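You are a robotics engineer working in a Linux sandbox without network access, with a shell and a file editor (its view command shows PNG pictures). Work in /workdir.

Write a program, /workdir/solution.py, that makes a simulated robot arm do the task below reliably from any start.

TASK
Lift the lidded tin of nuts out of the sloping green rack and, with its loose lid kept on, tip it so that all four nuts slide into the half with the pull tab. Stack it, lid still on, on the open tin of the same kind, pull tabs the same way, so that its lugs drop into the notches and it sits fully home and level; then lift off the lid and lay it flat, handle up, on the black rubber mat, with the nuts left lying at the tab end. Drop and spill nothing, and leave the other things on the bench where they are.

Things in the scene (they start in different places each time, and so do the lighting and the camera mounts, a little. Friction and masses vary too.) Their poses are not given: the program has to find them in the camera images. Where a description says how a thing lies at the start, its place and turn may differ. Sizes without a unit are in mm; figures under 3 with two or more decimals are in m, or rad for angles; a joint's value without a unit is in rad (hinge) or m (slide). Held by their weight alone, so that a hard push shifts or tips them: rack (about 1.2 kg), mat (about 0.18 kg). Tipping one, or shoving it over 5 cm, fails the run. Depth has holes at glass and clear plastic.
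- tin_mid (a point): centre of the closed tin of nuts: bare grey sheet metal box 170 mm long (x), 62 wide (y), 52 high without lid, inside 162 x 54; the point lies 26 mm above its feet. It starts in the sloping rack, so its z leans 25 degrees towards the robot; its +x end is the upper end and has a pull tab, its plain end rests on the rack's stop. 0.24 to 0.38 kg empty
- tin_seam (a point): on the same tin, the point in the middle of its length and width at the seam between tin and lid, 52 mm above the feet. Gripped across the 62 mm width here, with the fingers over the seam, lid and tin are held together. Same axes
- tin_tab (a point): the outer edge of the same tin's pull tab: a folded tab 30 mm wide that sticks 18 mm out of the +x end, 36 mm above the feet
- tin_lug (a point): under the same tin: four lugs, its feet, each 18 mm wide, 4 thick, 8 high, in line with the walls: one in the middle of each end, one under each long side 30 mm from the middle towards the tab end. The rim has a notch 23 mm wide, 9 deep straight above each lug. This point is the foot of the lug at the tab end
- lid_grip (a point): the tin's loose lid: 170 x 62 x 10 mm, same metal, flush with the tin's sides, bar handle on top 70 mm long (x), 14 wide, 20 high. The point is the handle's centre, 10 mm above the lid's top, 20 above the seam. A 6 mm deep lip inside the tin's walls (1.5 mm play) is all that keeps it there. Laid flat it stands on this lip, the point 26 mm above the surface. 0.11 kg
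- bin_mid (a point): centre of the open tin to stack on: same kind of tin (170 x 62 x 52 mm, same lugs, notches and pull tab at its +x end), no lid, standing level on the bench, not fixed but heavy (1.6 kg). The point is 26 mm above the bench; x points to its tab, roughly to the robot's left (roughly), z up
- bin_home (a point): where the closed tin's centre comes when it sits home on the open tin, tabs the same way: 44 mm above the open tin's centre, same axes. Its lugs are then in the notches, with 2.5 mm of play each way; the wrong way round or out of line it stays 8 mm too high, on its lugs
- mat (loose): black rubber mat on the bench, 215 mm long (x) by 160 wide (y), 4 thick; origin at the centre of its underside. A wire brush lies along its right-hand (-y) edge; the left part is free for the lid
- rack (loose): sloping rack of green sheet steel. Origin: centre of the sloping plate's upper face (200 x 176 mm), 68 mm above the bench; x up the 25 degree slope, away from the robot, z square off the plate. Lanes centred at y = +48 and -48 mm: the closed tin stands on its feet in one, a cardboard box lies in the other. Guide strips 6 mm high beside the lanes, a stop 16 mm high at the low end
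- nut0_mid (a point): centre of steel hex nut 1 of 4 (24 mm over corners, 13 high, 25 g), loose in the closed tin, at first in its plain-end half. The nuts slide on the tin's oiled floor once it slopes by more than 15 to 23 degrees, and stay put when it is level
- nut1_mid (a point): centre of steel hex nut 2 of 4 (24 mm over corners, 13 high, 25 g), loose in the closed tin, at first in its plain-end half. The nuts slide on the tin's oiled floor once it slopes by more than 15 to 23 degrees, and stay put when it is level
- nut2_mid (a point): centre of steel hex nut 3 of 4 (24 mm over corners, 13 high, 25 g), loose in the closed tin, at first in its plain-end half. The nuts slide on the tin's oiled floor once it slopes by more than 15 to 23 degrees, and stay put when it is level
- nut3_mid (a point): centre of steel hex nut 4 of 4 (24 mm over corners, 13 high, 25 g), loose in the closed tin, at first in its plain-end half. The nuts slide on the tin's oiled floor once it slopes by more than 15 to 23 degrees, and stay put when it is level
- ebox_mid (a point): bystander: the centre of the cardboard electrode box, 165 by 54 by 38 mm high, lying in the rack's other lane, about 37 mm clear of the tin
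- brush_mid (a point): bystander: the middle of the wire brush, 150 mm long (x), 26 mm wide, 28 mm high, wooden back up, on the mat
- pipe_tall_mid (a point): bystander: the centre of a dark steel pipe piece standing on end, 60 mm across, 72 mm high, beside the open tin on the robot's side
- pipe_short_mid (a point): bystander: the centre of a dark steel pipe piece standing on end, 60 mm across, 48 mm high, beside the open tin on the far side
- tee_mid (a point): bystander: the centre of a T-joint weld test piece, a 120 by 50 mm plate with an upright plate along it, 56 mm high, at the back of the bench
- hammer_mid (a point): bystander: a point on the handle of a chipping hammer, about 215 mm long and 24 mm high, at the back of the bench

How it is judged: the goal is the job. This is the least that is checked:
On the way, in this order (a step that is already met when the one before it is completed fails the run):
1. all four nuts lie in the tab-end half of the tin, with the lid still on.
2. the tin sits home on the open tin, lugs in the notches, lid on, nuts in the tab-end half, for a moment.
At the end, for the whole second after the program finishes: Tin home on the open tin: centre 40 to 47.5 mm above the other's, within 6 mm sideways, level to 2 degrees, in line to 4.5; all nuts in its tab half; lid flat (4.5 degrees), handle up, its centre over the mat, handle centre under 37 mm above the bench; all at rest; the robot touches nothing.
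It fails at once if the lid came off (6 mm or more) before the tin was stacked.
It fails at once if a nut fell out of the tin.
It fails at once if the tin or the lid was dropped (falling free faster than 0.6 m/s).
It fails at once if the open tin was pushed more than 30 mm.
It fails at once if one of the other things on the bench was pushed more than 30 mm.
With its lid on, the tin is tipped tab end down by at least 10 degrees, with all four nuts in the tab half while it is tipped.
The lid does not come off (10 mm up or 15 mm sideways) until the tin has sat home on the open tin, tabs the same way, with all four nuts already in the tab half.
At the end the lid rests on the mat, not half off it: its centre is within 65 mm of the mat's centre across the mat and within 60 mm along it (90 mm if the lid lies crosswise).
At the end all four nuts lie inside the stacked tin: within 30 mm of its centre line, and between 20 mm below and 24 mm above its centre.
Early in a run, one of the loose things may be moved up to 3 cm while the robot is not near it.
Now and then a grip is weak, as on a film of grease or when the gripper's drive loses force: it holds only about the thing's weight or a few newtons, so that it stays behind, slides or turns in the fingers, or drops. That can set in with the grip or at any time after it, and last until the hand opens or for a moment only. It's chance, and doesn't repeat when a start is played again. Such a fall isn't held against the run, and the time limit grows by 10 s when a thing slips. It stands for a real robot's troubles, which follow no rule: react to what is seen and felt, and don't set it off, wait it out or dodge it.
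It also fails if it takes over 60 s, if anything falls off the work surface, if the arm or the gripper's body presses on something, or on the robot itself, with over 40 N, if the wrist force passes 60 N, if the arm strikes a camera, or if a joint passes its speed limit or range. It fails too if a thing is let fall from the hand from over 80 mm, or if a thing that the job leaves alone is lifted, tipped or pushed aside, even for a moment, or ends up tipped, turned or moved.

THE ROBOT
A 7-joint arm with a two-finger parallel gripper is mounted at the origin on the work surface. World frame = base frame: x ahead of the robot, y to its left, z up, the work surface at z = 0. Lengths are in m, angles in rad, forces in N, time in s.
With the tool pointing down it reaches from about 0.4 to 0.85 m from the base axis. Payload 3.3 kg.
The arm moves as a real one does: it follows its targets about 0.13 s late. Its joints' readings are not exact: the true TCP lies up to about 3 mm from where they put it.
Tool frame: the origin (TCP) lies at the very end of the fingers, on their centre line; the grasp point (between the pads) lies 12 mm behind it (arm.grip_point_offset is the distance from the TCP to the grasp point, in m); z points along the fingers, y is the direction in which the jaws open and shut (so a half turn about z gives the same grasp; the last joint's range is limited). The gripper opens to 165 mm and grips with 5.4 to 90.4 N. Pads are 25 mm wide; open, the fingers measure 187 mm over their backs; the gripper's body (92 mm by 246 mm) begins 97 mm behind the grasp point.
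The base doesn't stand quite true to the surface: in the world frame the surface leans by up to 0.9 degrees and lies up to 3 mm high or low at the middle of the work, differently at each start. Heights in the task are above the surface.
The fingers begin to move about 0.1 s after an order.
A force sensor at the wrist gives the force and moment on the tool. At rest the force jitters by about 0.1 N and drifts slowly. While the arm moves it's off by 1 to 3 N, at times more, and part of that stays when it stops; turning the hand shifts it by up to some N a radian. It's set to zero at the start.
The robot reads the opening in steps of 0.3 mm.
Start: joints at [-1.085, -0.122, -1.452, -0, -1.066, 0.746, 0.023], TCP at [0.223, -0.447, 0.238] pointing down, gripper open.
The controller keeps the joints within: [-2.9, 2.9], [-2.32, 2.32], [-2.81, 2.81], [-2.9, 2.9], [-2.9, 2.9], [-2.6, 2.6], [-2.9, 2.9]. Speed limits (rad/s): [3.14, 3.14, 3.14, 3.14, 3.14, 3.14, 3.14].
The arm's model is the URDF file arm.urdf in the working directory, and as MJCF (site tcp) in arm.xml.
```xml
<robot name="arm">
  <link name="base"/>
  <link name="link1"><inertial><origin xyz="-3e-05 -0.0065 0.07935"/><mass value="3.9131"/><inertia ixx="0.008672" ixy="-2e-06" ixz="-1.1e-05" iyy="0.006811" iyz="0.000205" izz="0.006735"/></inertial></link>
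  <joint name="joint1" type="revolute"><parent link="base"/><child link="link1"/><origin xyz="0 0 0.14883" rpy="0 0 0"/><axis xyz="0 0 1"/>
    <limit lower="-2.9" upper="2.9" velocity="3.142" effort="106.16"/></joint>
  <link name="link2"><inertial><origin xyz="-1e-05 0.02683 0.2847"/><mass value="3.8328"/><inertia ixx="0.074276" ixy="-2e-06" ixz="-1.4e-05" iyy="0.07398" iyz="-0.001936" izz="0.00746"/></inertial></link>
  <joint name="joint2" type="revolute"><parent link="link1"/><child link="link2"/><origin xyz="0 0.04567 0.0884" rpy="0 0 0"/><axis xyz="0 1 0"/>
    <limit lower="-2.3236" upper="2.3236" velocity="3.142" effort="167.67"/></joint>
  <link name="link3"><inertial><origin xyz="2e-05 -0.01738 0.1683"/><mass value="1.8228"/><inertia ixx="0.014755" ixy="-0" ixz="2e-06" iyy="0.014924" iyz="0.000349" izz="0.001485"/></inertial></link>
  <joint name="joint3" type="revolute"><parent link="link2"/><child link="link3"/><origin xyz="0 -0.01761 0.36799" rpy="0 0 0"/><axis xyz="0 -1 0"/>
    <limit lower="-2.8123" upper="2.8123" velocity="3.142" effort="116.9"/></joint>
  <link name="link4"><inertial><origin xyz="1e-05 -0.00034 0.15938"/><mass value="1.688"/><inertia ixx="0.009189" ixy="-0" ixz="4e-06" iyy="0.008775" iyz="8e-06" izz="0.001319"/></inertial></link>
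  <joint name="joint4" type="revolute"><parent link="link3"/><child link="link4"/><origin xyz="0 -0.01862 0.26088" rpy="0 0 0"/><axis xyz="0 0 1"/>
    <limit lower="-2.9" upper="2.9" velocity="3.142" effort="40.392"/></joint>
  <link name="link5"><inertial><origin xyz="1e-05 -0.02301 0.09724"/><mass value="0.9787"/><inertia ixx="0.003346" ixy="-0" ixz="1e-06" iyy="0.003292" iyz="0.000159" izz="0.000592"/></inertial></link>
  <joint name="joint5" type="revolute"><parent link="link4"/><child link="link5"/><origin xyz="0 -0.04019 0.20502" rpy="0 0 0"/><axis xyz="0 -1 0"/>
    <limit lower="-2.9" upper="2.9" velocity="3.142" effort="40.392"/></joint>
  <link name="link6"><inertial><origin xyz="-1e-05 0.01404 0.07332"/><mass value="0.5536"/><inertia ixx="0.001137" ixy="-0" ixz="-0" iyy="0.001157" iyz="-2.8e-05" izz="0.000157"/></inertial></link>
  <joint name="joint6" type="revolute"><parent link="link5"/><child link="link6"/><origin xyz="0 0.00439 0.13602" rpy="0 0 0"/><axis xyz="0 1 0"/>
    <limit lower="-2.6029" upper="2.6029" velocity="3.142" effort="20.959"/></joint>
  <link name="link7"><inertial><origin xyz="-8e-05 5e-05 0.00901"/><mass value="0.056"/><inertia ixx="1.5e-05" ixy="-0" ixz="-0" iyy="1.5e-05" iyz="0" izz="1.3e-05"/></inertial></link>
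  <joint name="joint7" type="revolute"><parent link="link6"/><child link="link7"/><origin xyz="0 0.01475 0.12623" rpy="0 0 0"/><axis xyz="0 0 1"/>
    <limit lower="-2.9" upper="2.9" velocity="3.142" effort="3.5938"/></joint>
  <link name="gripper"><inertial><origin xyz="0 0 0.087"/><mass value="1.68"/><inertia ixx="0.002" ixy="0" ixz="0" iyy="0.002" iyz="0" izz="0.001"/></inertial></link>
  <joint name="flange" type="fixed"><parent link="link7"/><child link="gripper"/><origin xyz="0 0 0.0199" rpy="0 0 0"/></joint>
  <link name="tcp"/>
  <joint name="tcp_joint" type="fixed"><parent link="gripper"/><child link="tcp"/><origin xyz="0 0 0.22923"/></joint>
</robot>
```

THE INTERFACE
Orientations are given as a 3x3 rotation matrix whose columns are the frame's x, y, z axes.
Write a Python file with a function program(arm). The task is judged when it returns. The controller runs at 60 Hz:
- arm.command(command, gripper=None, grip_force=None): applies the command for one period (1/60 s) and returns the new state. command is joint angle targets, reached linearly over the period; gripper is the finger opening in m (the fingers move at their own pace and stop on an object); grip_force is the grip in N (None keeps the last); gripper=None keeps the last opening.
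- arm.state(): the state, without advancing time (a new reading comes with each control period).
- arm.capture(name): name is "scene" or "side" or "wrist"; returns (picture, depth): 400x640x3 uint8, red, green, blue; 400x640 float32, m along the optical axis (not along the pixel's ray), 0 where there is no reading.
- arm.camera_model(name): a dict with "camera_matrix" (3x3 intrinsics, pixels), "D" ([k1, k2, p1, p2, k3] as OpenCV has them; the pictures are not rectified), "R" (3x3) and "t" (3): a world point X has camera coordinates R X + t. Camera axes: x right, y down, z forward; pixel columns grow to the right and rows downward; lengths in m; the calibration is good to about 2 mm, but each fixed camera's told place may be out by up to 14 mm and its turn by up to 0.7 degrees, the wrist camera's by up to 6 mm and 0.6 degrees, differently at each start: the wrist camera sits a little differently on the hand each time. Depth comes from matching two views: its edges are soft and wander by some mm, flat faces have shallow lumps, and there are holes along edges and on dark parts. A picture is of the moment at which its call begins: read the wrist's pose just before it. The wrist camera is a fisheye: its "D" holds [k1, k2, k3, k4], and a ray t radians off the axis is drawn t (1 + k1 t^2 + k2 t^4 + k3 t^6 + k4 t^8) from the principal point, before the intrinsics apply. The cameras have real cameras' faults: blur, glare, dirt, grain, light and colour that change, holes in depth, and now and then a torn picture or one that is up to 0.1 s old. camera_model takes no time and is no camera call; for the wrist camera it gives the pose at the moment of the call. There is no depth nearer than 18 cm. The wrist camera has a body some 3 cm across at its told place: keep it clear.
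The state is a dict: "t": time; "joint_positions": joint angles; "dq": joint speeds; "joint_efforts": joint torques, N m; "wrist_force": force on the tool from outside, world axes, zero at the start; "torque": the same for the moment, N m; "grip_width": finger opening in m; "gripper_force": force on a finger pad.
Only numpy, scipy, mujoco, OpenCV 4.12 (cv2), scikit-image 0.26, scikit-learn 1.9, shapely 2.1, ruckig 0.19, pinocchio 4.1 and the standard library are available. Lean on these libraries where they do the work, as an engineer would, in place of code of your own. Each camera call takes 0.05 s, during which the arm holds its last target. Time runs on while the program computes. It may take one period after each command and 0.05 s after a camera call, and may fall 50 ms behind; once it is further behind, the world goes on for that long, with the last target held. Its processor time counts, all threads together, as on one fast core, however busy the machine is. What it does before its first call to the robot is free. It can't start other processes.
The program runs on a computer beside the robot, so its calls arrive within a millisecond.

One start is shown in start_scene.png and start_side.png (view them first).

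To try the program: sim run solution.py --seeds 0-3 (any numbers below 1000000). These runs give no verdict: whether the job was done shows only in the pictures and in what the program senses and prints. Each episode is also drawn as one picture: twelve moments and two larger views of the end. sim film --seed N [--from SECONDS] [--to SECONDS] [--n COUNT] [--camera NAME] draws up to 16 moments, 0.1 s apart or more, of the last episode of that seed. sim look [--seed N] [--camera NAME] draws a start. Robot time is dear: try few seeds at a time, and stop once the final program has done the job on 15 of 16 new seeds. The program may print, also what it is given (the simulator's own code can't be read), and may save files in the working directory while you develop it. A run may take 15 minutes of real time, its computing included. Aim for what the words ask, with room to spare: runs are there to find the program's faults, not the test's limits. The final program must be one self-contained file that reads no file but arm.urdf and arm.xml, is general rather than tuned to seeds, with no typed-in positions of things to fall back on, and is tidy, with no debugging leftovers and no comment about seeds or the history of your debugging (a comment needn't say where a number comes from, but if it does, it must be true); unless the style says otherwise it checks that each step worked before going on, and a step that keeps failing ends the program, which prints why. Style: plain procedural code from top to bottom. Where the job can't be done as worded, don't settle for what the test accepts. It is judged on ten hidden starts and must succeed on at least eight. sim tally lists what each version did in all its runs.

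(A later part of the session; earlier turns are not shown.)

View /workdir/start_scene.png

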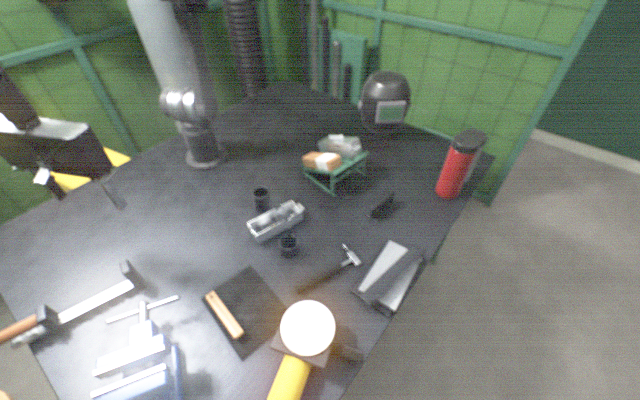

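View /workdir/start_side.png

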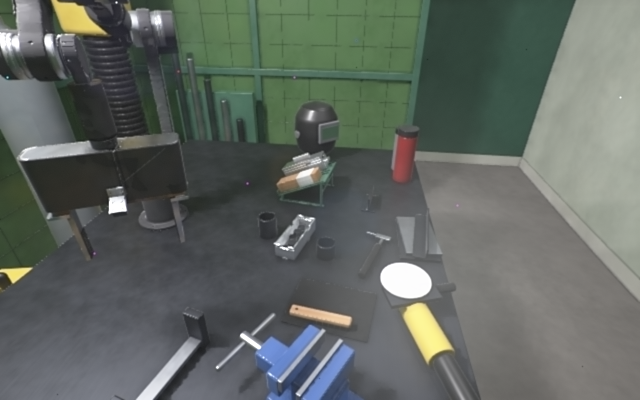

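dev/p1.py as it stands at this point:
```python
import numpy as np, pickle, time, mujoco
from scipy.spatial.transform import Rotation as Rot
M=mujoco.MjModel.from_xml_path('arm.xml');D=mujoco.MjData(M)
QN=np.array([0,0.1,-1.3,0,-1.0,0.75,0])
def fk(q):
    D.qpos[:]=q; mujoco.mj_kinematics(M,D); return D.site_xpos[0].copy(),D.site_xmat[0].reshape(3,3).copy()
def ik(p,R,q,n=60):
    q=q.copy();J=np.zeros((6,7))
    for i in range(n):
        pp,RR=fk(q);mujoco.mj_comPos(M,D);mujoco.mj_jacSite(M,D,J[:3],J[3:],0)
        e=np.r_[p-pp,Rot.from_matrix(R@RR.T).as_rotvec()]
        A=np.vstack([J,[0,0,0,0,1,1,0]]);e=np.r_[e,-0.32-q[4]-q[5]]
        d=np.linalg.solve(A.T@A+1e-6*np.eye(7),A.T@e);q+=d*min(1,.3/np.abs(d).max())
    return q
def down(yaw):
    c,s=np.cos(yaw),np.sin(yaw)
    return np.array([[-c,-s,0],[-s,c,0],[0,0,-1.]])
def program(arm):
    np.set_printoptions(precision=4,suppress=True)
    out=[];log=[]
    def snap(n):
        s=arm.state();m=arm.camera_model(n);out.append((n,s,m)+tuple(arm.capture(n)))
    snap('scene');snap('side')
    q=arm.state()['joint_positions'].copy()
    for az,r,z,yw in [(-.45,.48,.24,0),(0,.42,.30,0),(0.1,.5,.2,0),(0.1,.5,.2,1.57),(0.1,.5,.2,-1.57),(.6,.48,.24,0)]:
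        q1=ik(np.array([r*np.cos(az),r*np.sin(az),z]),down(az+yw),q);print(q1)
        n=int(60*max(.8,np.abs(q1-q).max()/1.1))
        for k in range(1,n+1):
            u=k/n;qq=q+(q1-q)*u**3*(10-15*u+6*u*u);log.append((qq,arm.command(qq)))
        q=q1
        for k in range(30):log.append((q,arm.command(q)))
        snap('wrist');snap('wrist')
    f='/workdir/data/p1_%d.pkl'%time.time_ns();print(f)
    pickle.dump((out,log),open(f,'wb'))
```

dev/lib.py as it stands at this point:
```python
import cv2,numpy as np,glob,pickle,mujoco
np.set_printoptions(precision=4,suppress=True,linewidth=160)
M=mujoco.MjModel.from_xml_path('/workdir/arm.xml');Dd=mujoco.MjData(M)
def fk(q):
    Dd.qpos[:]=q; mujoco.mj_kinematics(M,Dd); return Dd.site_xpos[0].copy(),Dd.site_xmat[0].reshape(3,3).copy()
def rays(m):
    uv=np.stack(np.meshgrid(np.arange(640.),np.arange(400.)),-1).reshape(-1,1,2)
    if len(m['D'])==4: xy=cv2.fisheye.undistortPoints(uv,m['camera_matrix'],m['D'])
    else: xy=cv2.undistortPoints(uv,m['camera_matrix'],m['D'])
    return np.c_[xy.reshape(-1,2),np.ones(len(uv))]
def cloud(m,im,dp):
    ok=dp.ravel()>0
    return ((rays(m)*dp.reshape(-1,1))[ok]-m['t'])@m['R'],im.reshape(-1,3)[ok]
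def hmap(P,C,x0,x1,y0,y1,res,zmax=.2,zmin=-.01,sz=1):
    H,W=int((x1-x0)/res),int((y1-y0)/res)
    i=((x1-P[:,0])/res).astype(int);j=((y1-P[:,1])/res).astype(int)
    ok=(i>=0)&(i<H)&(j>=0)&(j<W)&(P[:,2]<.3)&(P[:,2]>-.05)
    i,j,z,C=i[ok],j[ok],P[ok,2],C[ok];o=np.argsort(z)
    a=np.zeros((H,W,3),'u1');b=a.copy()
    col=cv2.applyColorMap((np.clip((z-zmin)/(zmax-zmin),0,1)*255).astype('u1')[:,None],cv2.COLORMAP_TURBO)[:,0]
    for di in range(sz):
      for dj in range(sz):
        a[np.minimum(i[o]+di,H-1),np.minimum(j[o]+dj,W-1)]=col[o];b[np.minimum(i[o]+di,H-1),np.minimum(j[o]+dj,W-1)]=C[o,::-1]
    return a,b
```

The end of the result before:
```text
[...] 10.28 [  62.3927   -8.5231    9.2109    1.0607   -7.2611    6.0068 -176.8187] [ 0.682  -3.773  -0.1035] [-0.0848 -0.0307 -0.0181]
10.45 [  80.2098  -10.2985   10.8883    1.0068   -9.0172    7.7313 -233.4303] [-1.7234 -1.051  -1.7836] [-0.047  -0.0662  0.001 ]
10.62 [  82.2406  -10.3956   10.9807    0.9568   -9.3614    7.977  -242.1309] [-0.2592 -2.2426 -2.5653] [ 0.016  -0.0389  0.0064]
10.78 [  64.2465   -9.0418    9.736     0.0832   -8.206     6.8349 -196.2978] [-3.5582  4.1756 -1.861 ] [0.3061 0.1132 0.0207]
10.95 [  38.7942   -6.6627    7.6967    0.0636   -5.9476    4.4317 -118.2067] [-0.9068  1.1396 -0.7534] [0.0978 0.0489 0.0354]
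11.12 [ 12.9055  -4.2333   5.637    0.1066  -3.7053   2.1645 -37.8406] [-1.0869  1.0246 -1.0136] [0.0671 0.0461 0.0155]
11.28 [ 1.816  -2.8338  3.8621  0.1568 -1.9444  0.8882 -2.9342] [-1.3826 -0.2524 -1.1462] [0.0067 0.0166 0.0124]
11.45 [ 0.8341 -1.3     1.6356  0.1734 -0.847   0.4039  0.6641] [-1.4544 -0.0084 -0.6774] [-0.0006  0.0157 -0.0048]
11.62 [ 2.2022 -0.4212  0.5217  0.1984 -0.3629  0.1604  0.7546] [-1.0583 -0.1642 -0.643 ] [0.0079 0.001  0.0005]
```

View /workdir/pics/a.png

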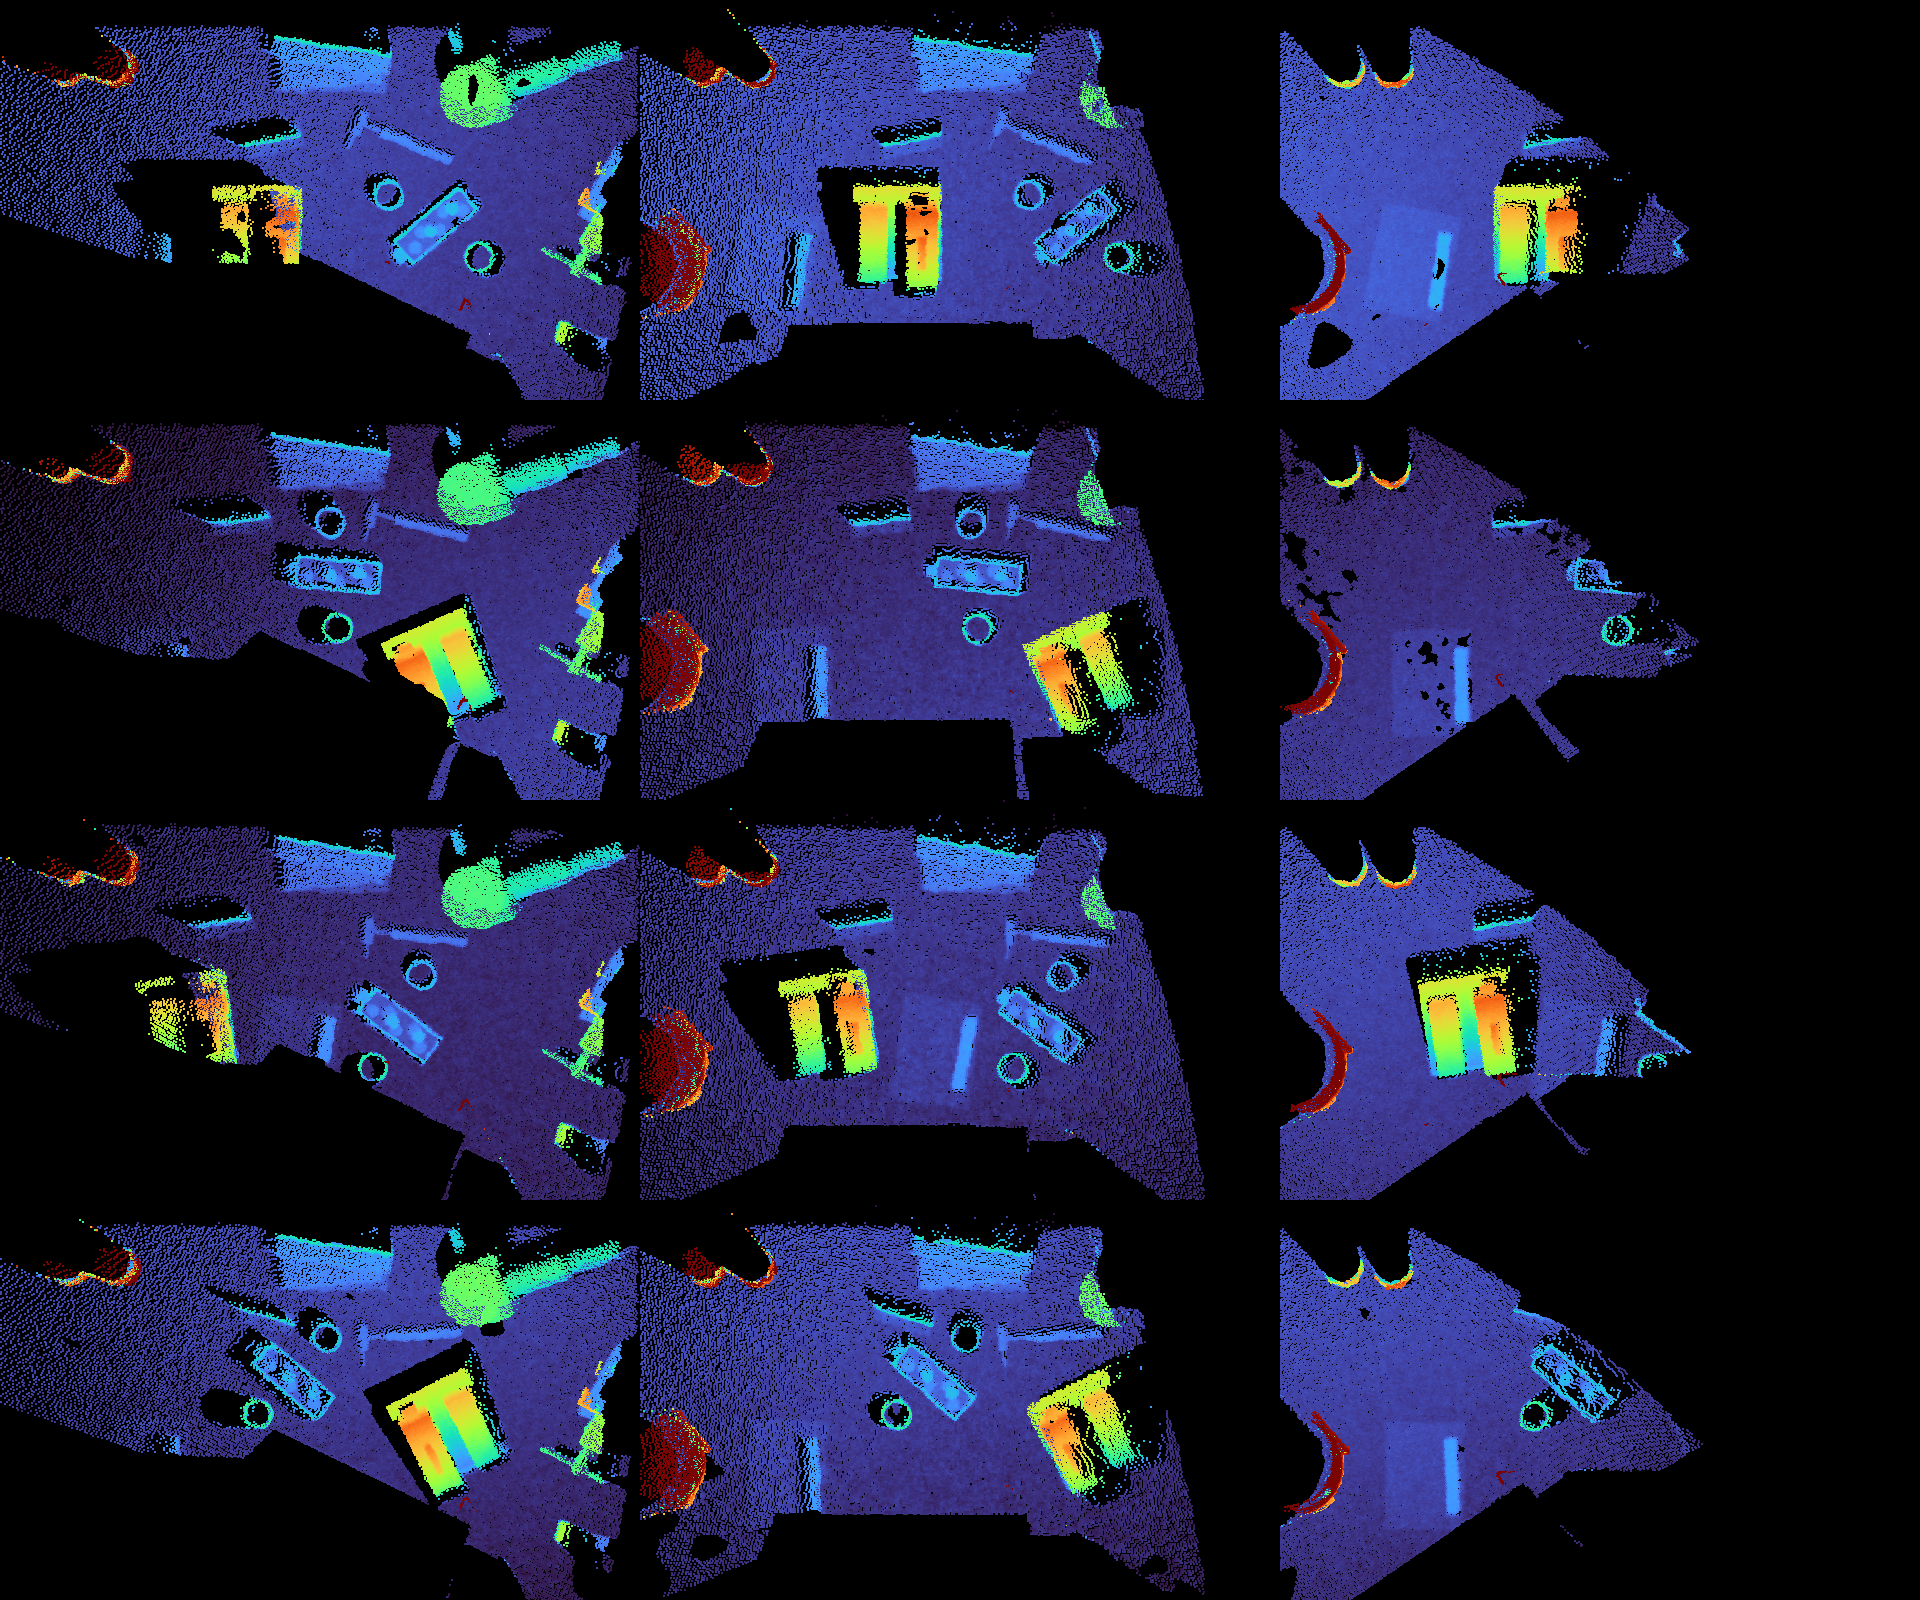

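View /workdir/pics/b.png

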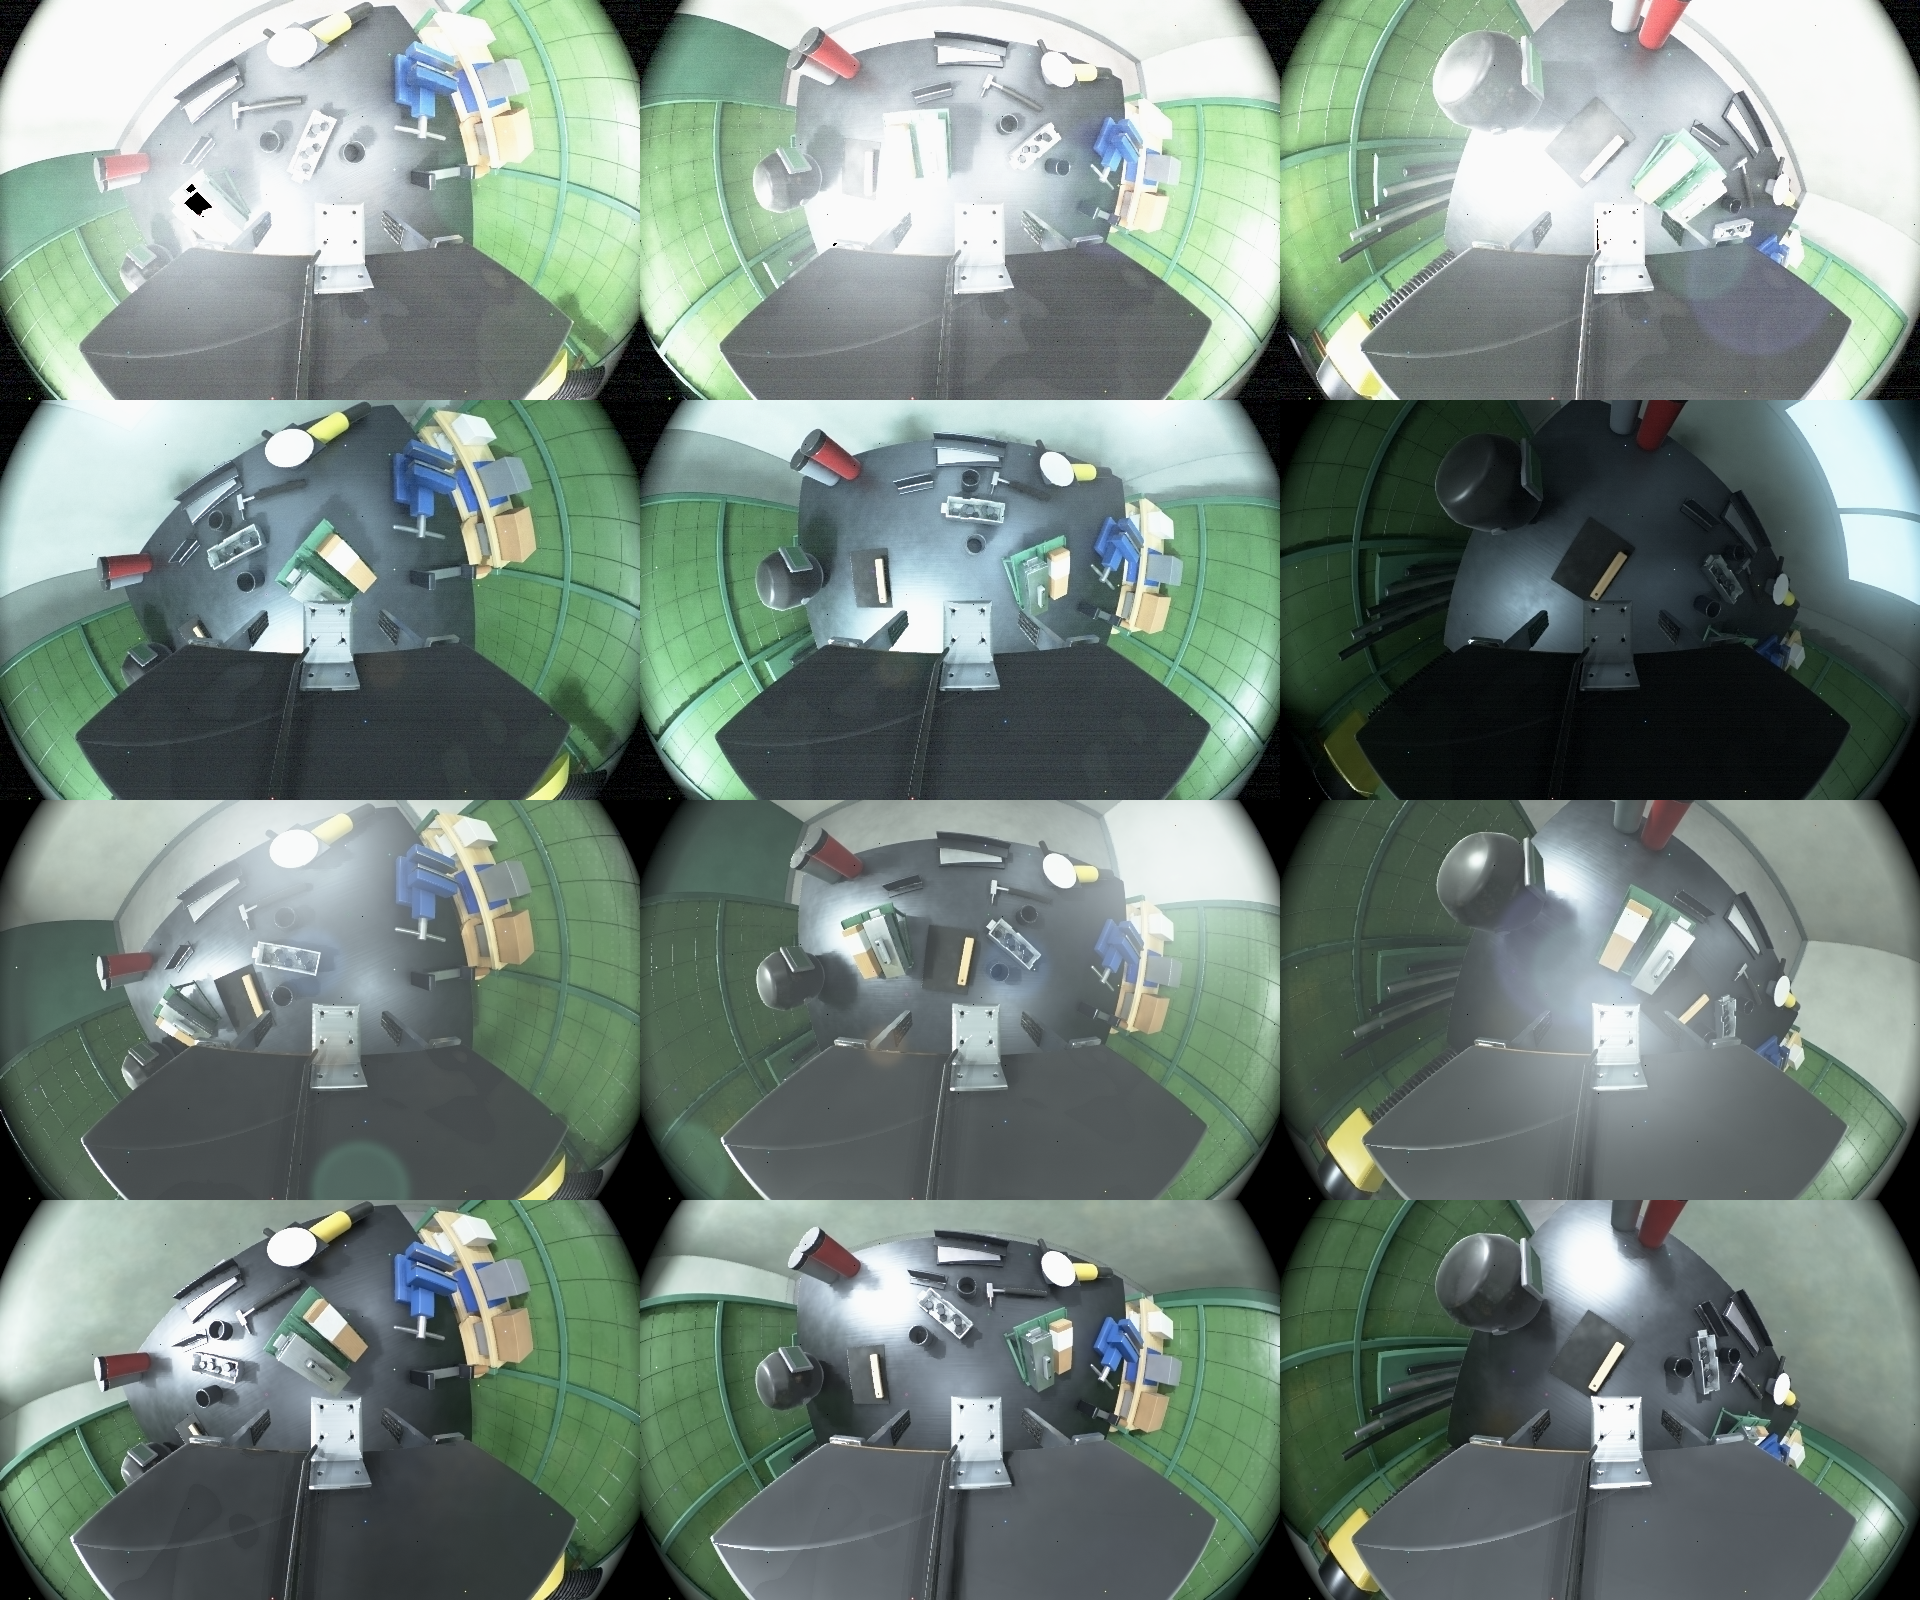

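```bash
cd /workdir; cat > dev/c1.py <<'E'
from lib import *
import time
CELL=.004; X0,Y0=.2,-.65; NX,NY=200,325
def bench_plane(P):
    P=P[(np.abs(P[:,2])<.025)&(P[:,0]>.25)&(P[:,0]<.9)&(np.abs(P[:,1])<.5)][::3]
    A=np.c_[P[:,:2],np.ones(len(P))];keep=np.ones(len(P),bool)
    for tol in (.012,.006,.004,.003,.0025):
        c=np.linalg.lstsq(A[keep],P[keep,2],rcond=None)[0];keep=np.abs(A@c-P[:,2])<tol
    return c
def height_map(P,c):
    h=P[:,2]-P[:,:2]@c[:2]-c[2]
    ij=np.rint((P[:,:2]-[X0,Y0])/CELL).astype(int)
    ok=(ij>=0).all(1)&(ij<[NX,NY]).all(1)&(h<.29)&(h>-.02)
    H=np.full((NX,NY),-1,'f4');np.maximum.at(H,tuple(ij[ok].T),h[ok].astype('f4'))
    H=np.where(H<-.5,cv2.dilate(H,np.ones((3,3),'u1')),H);H[H<-.5]=np.nan
    return H
def grid(xs,ys): return np.stack(np.meshgrid(xs,ys),-1).reshape(-1,2)
def outline(a,b,step=8): 
    xs=np.linspace(-a,a,int(2*a/step)+1);ys=np.linspace(-b,b,int(2*b/step)+1)
    return np.vstack([grid(xs,[-b,b]),grid([-a,a],ys)])
def band(xy,lo,hi): return np.c_[xy,np.broadcast_to(lo,len(xy)),np.broadcast_to(hi,len(xy))]/1000
s,c=np.tan(np.radians(25)),np.cos(np.radians(25))
top=grid(np.linspace(-72,72,16),[-24,-16,16,24]);ring=outline(90,44,10)
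TIN=np.vstack([band(top,112+s*top[:,0],134+s*top[:,0]),band(ring,-20,102+s*ring[:,0])])
BIN=np.vstack([band(outline(83,29,6),36,60),band(outline(112,45,10),-10,12),band(grid(np.linspace(-68,68,16),[-12,12]),5,42)])
BR=np.vstack([band(grid(np.linspace(-68,68,18),[-7,0,7]),24,40),band(outline(88,25,8),-10,12),band(grid(np.linspace(-80,80,9),[50,80,110]),-5,10)])
def match(H,T,lo,hi,yaws):
    cand=np.argwhere((H>lo)&(H<hi));cand=cand[(cand.sum(1)%2==0)]
    xy=cand*CELL+[X0,Y0];cand=cand[(np.hypot(*xy.T)<.8)&(np.hypot(*xy.T)>.35)&(np.abs(xy[:,1])<.47)]
    pad=40;Hp=np.pad(H,pad,constant_values=np.nan);base=(cand+pad)@[Hp.shape[1],1];res=[]
    for a in yaws:
        R=np.array([[np.cos(a),-np.sin(a)],[np.sin(a),np.cos(a)]])
        h=Hp.ravel()[base[:,None]+np.rint(T[:,:2]@R.T/CELL).astype(int)@[Hp.shape[1],1]]
        sc=((h>T[:,2])&(h<T[:,3])).mean(1)+.5*np.isnan(h).mean(1)
        res.append(sc)
    res=np.array(res);i,k=np.unravel_index(res.argmax(),res.shape)
    far=np.linalg.norm(cand-cand[k],axis=1)*CELL>.08
    return cand[k]*CELL+[X0,Y0],round(np.degrees(yaws[i])),res[i,k].round(2),res[:,far].max(initial=0).round(2)
if __name__=='__main__':
  for f in sorted(glob.glob('data/p1_*')):
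    out,log=pickle.load(open(f,'rb'))
    n,s_,m,im,dp=out[4]
    P,C=cloud(m,im,dp);t=time.time();c=bench_plane(P);H=height_map(P,c);print(c,c@[.55,0,1])
    print(match(H,TIN,.11,.16,np.radians(np.arange(-60,61,4))))
    print(match(H,BIN,.005,.05,np.radians(np.arange(10,171,4))))
    print(match(H,BR,.022,.042,np.radians(np.arange(-60,61,4))),time.time()-t)
E
python3 dev/c1.py
cat > dev/v3.py <<'E'
from lib import *
rows=[]
for f in sorted(glob.glob('data/p1_*'))[1:]:
    out,log=pickle.load(open(f,'rb'))
    n,s,m,im,dp=out[6]
    c=cv2.applyColorMap((np.clip((dp-.17)/.08,0,1)*255).astype('u1'),cv2.COLORMAP_TURBO); c[dp==0]=0
    rows.append(np.hstack([cv2.resize(a[180:270,220:430],None,fx=4.4,fy=4.4,interpolation=cv2.INTER_CUBIC) for a in (im[:,:,::-1],c)]))
cv2.imwrite('pics/a.png',np.vstack(rows))
E
python3 dev/v3.py
```

View /workdir/pics/a.png

```text
[0.0021 0.0126 0.0035] 0.0046782734975779165
(array([0.5  , 0.082]), 0, np.float64(0.96), np.float64(0.73))
(array([ 0.548, -0.238]), 130, np.float64(0.85), np.float64(0.61))
(array([0.464, 0.326]), -8, np.float64(0.98), np.float64(0.67)) 0.11130595207214355
[-0.0105 -0.0028  0.0048] -0.000925653897689659
(array([ 0.408, -0.218]), 24, np.float64(0.89), np.float64(0.67))
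(array([ 0.652, -0.038]), 86, np.float64(0.88), np.float64(0.6))
(array([0.44 , 0.286]), 0, np.float64(0.94), np.float64(0.67)) 0.09102988243103027
[ 0.0075  0.0011 -0.0045] -0.0003777171300238741
(array([0.536, 0.214]), 8, np.float64(0.93), np.float64(0.65))
(array([ 0.552, -0.162]), 54, np.float64(0.87), np.float64(0.6))
(array([ 0.492, -0.006]), -12, np.float64(1.0), np.float64(0.66)) 0.10177063941955566
[ 0.0162  0.0043 -0.0079] 0.000995656411942875
(array([ 0.488, -0.226]), 24, np.float64(0.93), np.float64(0.69))
(array([0.64 , 0.054]), 50, np.float64(0.89), np.float64(0.61))
(array([0.452, 0.298]), 4, np.float64(0.92), np.float64(0.66)) 0.08243465423583984
```

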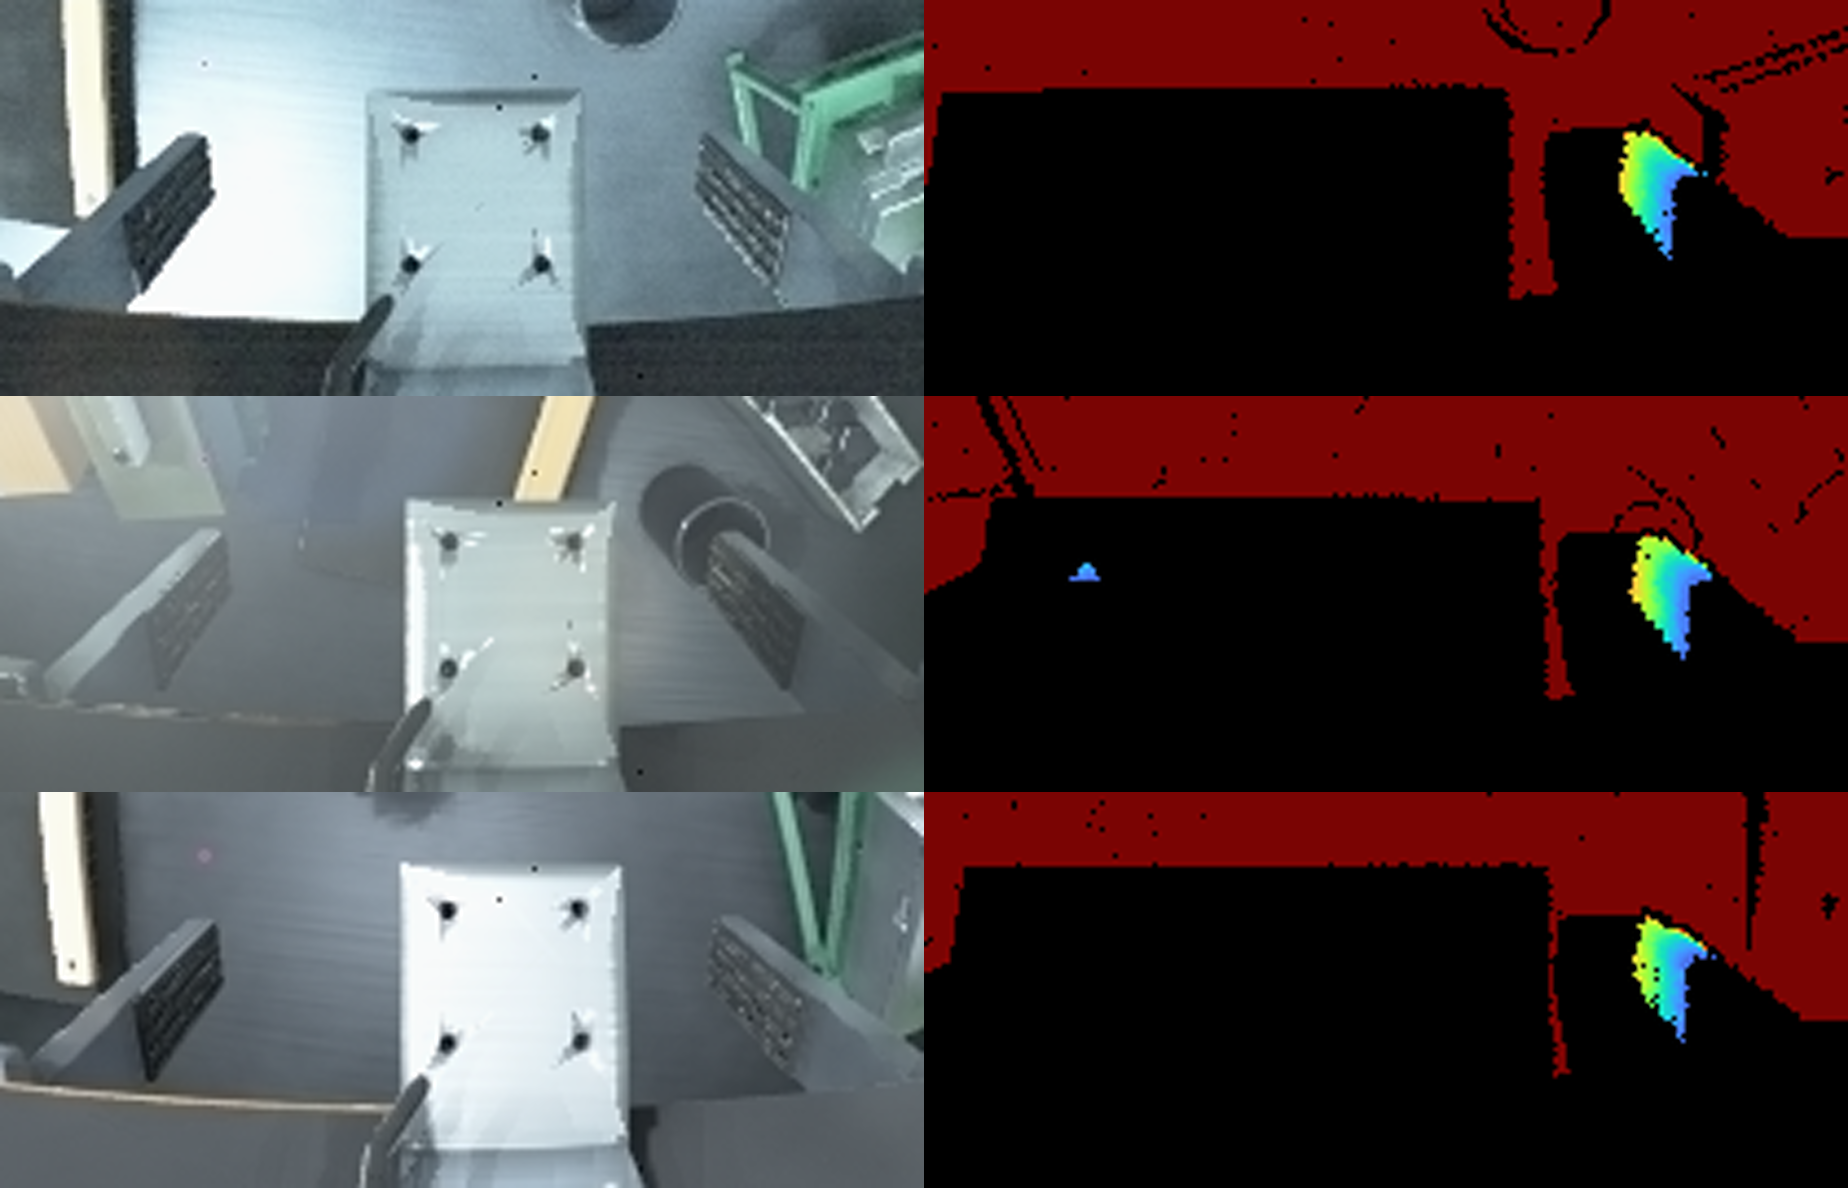

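```bash
cd /workdir; python3 - <<'E'
src=open('dev/p1.py').read().split('def program')[0]
c1=open('dev/c1.py').read().split("if __name__")[0].replace('from lib import *','')
lib=open('dev/lib.py').read(); lib='import cv2\n'+lib[lib.index('def rays'):lib.index('def hmap')]
open('dev/p2.py','w').write(src+lib+c1+'''
def program(arm):
    np.set_printoptions(precision=4,suppress=True)
    out=[];st={'q':arm.state()['joint_positions'].copy()}
    def snap(tag,k=3):
        for i in range(k):
            s=arm.state();m=arm.camera_model('wrist');out.append((tag,s,m)+tuple(arm.capture('wrist')))
    def go(p,R,yaw):
        az=np.arctan2(p[1],p[0]);q=st['q']
        q1=ik(p,R,np.array([az,0,-1.5,0,-1,.7,az-yaw]));print(q1)
        n=int(60*max(.8,np.abs(q1-q).max()/1.3))
        for k in range(1,n+1):
            u=k/n;arm.command(q+(q1-q)*u**3*(10-15*u+6*u*u))
        st['q']=q1
        for k in range(25):arm.command(q1)
    go(np.array([.39,0,.3]),down(0),0);snap('survey',1)
    P,C=cloud(*out[-1][2:]);c=bench_plane(P);H=height_map(P,c)
    T=match(H,TIN,.11,.16,np.radians(np.arange(-60,61,4)))
    B=match(H,BIN,.005,.05,np.radians(np.arange(10,171,4)))
    Mt=match(H,BR,.022,.042,np.radians(np.arange(-60,61,4)));print(T,B,Mt)
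    az=np.arctan2(B[0][1],B[0][0])
    def above(xy,yaw,back,z):
        go(np.r_[xy-back*np.array([np.cos(yaw),np.sin(yaw)]),z],down(yaw),yaw)
    by=np.radians(B[1])
    above(B[0],by-np.pi,.11,.21)
    above(B[0],by-np.pi,.11,.13);snap('binA')
    above(B[0],by-np.pi/2,.08,.13);snap('binC')
    above(B[0],by,.11,.13);snap('binB')
    above(B[0],by,.11,.22)
    ty=np.radians(T[1])
    above(T[0],ty,.10,.22);snap('tinA')
    R=Rot.from_euler('ZY',[ty,-np.radians(25)]).as_matrix()
    go(np.r_[T[0],.122]+R@[-.09,0,.07],R@down(0),ty);snap('tinB')
    above(T[0],ty,.10,.24)
    my=np.radians(Mt[1]);above(Mt[0]+.05*np.array([-np.sin(my),np.cos(my)]),my,.11,.2);snap('mat')
    f='/workdir/data/p2_%d.pkl'%time.time_ns();print(f)
    pickle.dump((out,(c,T,B,Mt)),open(f,'wb'))
''')
E
sim run dev/p2.py --seeds 4-7
```

```text
seed 4: ran (16.98 s, 0.07 s of it while the program computed)
  peaks (forces smoothed over 0.04 s; joint_speed as a share of its limit): {'wrist_N': 6.76, 'joint_speed': 0.78}
  printed:
    [ 0.0298 -0.3817 -1.5369  0.     -1.1532  0.8332  0.0298]
    (array([0.452, 0.146]), 0, np.float64(0.91), np.float64(0.67)) (array([ 0.532, -0.294]), 70, np.float64(0.88), np.float64(0.64)) (array([ 0.48 , -0.114]), -4, np.float64(0.99), np.float64(0.74))
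    [-0.3036  0.1451 -1.2392 -0.     -1.0386  0.7186  1.6162]
    [-0.3036  0.1464 -1.3961  0.     -0.9596  0.6396  1.6162]
    [-0.5064 -0.0483 -1.5977  0.     -0.9561  0.6361 -0.1573]
    [-0.6587  0.2381 -1.2916  0.     -0.9659  0.6459 -1.8805]
    [-0.6587  0.2422 -1.1085 -0.     -1.0555  0.7355 -1.8805]
    [ 0.4236 -0.4546 -1.7518 -0.     -1.0822  0.7622  0.4236]
    [ 0.8757 -1.0565 -2.3238 -0.3306 -0.9516  0.6316  0.8226]
    [ 0.4236 -0.445  -1.7047 -0.     -1.1009  0.7809  0.4236]
    [-0.1192 -0.4712 -1.8031 -0.     -1.0648  0.7448 -0.0494]
    /workdir/data/p2_1799220300597933682.pkl
seed 5: ran (16.64 s, 0.06 s of it while the program computed)
  peaks (forces smoothed over 0.04 s; joint_speed as a share of its limit): {'wrist_N': 6.66, 'joint_speed': 0.78}
  printed:
    [ 0.0298 -0.3817 -1.5369  0.     -1.1532  0.8332  0.0298]
    (array([ 0.52 , -0.066]), 0, np.float64(0.94), np.float64(0.78)) (array([0.508, 0.258]), 70, np.float64(0.86), np.float64(0.63)) (array([ 0.468, -0.294]), -8, np.float64(0.95), np.float64(0.68))
    [ 0.6027  0.2978 -1.0619 -0.     -1.0509  0.7309  2.5226]
    [ 0.6027  0.2939 -1.2251  0.     -0.9713  0.6513  2.5226]
    [ 0.6053 -0.0771 -1.6252  0.     -0.9568  0.6368  0.9543]
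    [ 0.3411 -0.1414 -1.6844 -0.     -0.9593  0.6393 -0.8807]
    [ 0.3411 -0.1407 -1.5055 -0.     -1.0484  0.7284 -0.8807]
    [-0.1286 -0.3318 -1.6638  0.     -1.0648  0.7448 -0.1286]
    [-0.2571 -0.9703 -2.2781  0.1091 -0.8655  0.5455 -0.2513]
    [-0.1286 -0.3242 -1.6177 -0.     -1.084   0.764  -0.1286]
    [-0.5325 -0.3188 -1.6938 -0.     -1.0433  0.7233 -0.3929]
    /workdir/data/p2_1799220300530950452.pkl
seed 6: ran (16.82 s, 0.07 s of it while the program computed)
  peaks (forces smoothed over 0.04 s; joint_speed as a share of its limit): {'wrist_N': 6.73, 'joint_speed': 0.78}
  printed:
    [ 0.0298 -0.3817 -1.5369  0.     -1.1532  0.8332  0.0298]
    (array([0.532, 0.114]), 4, np.float64(0.93), np.float64(0.76)) (array([0.452, 0.33 ]), 102, np.float64(0.87), np.float64(0.58)) (array([ 0.54 , -0.326]), 8, np.float64(0.95), np.float64(0.69))
    [ 0.8141  0.1791 -1.2012 -0.     -1.0407  0.7207  2.1755]
    [ 0.8141  0.1796 -1.3589  0.     -0.9615  0.6415  2.1755]
    [ 0.7216 -0.162  -1.7027 -0.     -0.9605  0.6405  0.5121]
    [ 0.4601 -0.0609 -1.6097  0.     -0.9564  0.6364 -1.3201]
    [ 0.4601 -0.0615 -1.4322  0.     -1.0454  0.7254 -1.3201]
    [ 0.2688 -0.2764 -1.6206  0.     -1.0587  0.7387  0.199 ]
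    [ 0.4458 -0.8904 -2.2549 -0.159  -0.8452  0.5252  0.3755]
    [ 0.2688 -0.2695 -1.5749  0.     -1.0781  0.7581  0.199 ]
    [-0.5801 -0.091  -1.4998  0.     -1.0264  0.7064 -0.7197]
    /workdir/data/p2_1799220300674823266.pkl
seed 7: ran (16.67 s, 0.07 s of it while the program computed)
  peaks (forces smoothed over 0.04 s; joint_speed as a share of its limit): {'wrist_N': 6.7, 'joint_speed': 0.78}
  printed:
    [ 0.0298 -0.3817 -1.5369  0.     -1.1532  0.8332  0.0298]
    (array([0.48 , 0.126]), 8, np.float64(0.93), np.float64(0.79)) (array([ 0.632, -0.25 ]), 102, np.float64(0.94), np.float64(0.64)) (array([0.456, 0.326]), -4, np.float64(0.97), np.float64(0.72))
    [-0.2111  0.2147 -1.1604  0.     -1.0432  0.7232  1.1503]
    [-0.2111  0.2141 -1.3195 -0.     -0.964   0.644   1.1503]
    [-0.4299  0.1842 -1.3537 -0.     -0.9618  0.6418 -0.6393]
    [-0.4842  0.5665 -0.8701 -0.     -1.0125  0.6925 -2.2645]
    [-0.4842  0.6026 -0.6389  0.     -1.1101  0.7901 -2.2645]
    [ 0.3154 -0.4097 -1.7208  0.     -1.0752  0.7552  0.1757]
    [ 0.5156 -1.084  -2.3308 -0.1564 -0.9033  0.5833  0.3568]
    [ 0.3154 -0.4008 -1.6741 -0.     -1.0941  0.7741  0.1757]
    [ 0.8538 -0.0793 -1.4889  0.     -1.026   0.706   0.9236]
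    /workdir/data/p2_1799220300508653459.pkl
seed 4 drawn, picture: /workdir/pics/film_10_4.png
seed 5 drawn, picture: /workdir/pics/film_10_5.png
seed 6 drawn, picture: /workdir/pics/film_10_6.png
seed 7 drawn, picture: /workdir/pics/film_10_7.png
4 run
```

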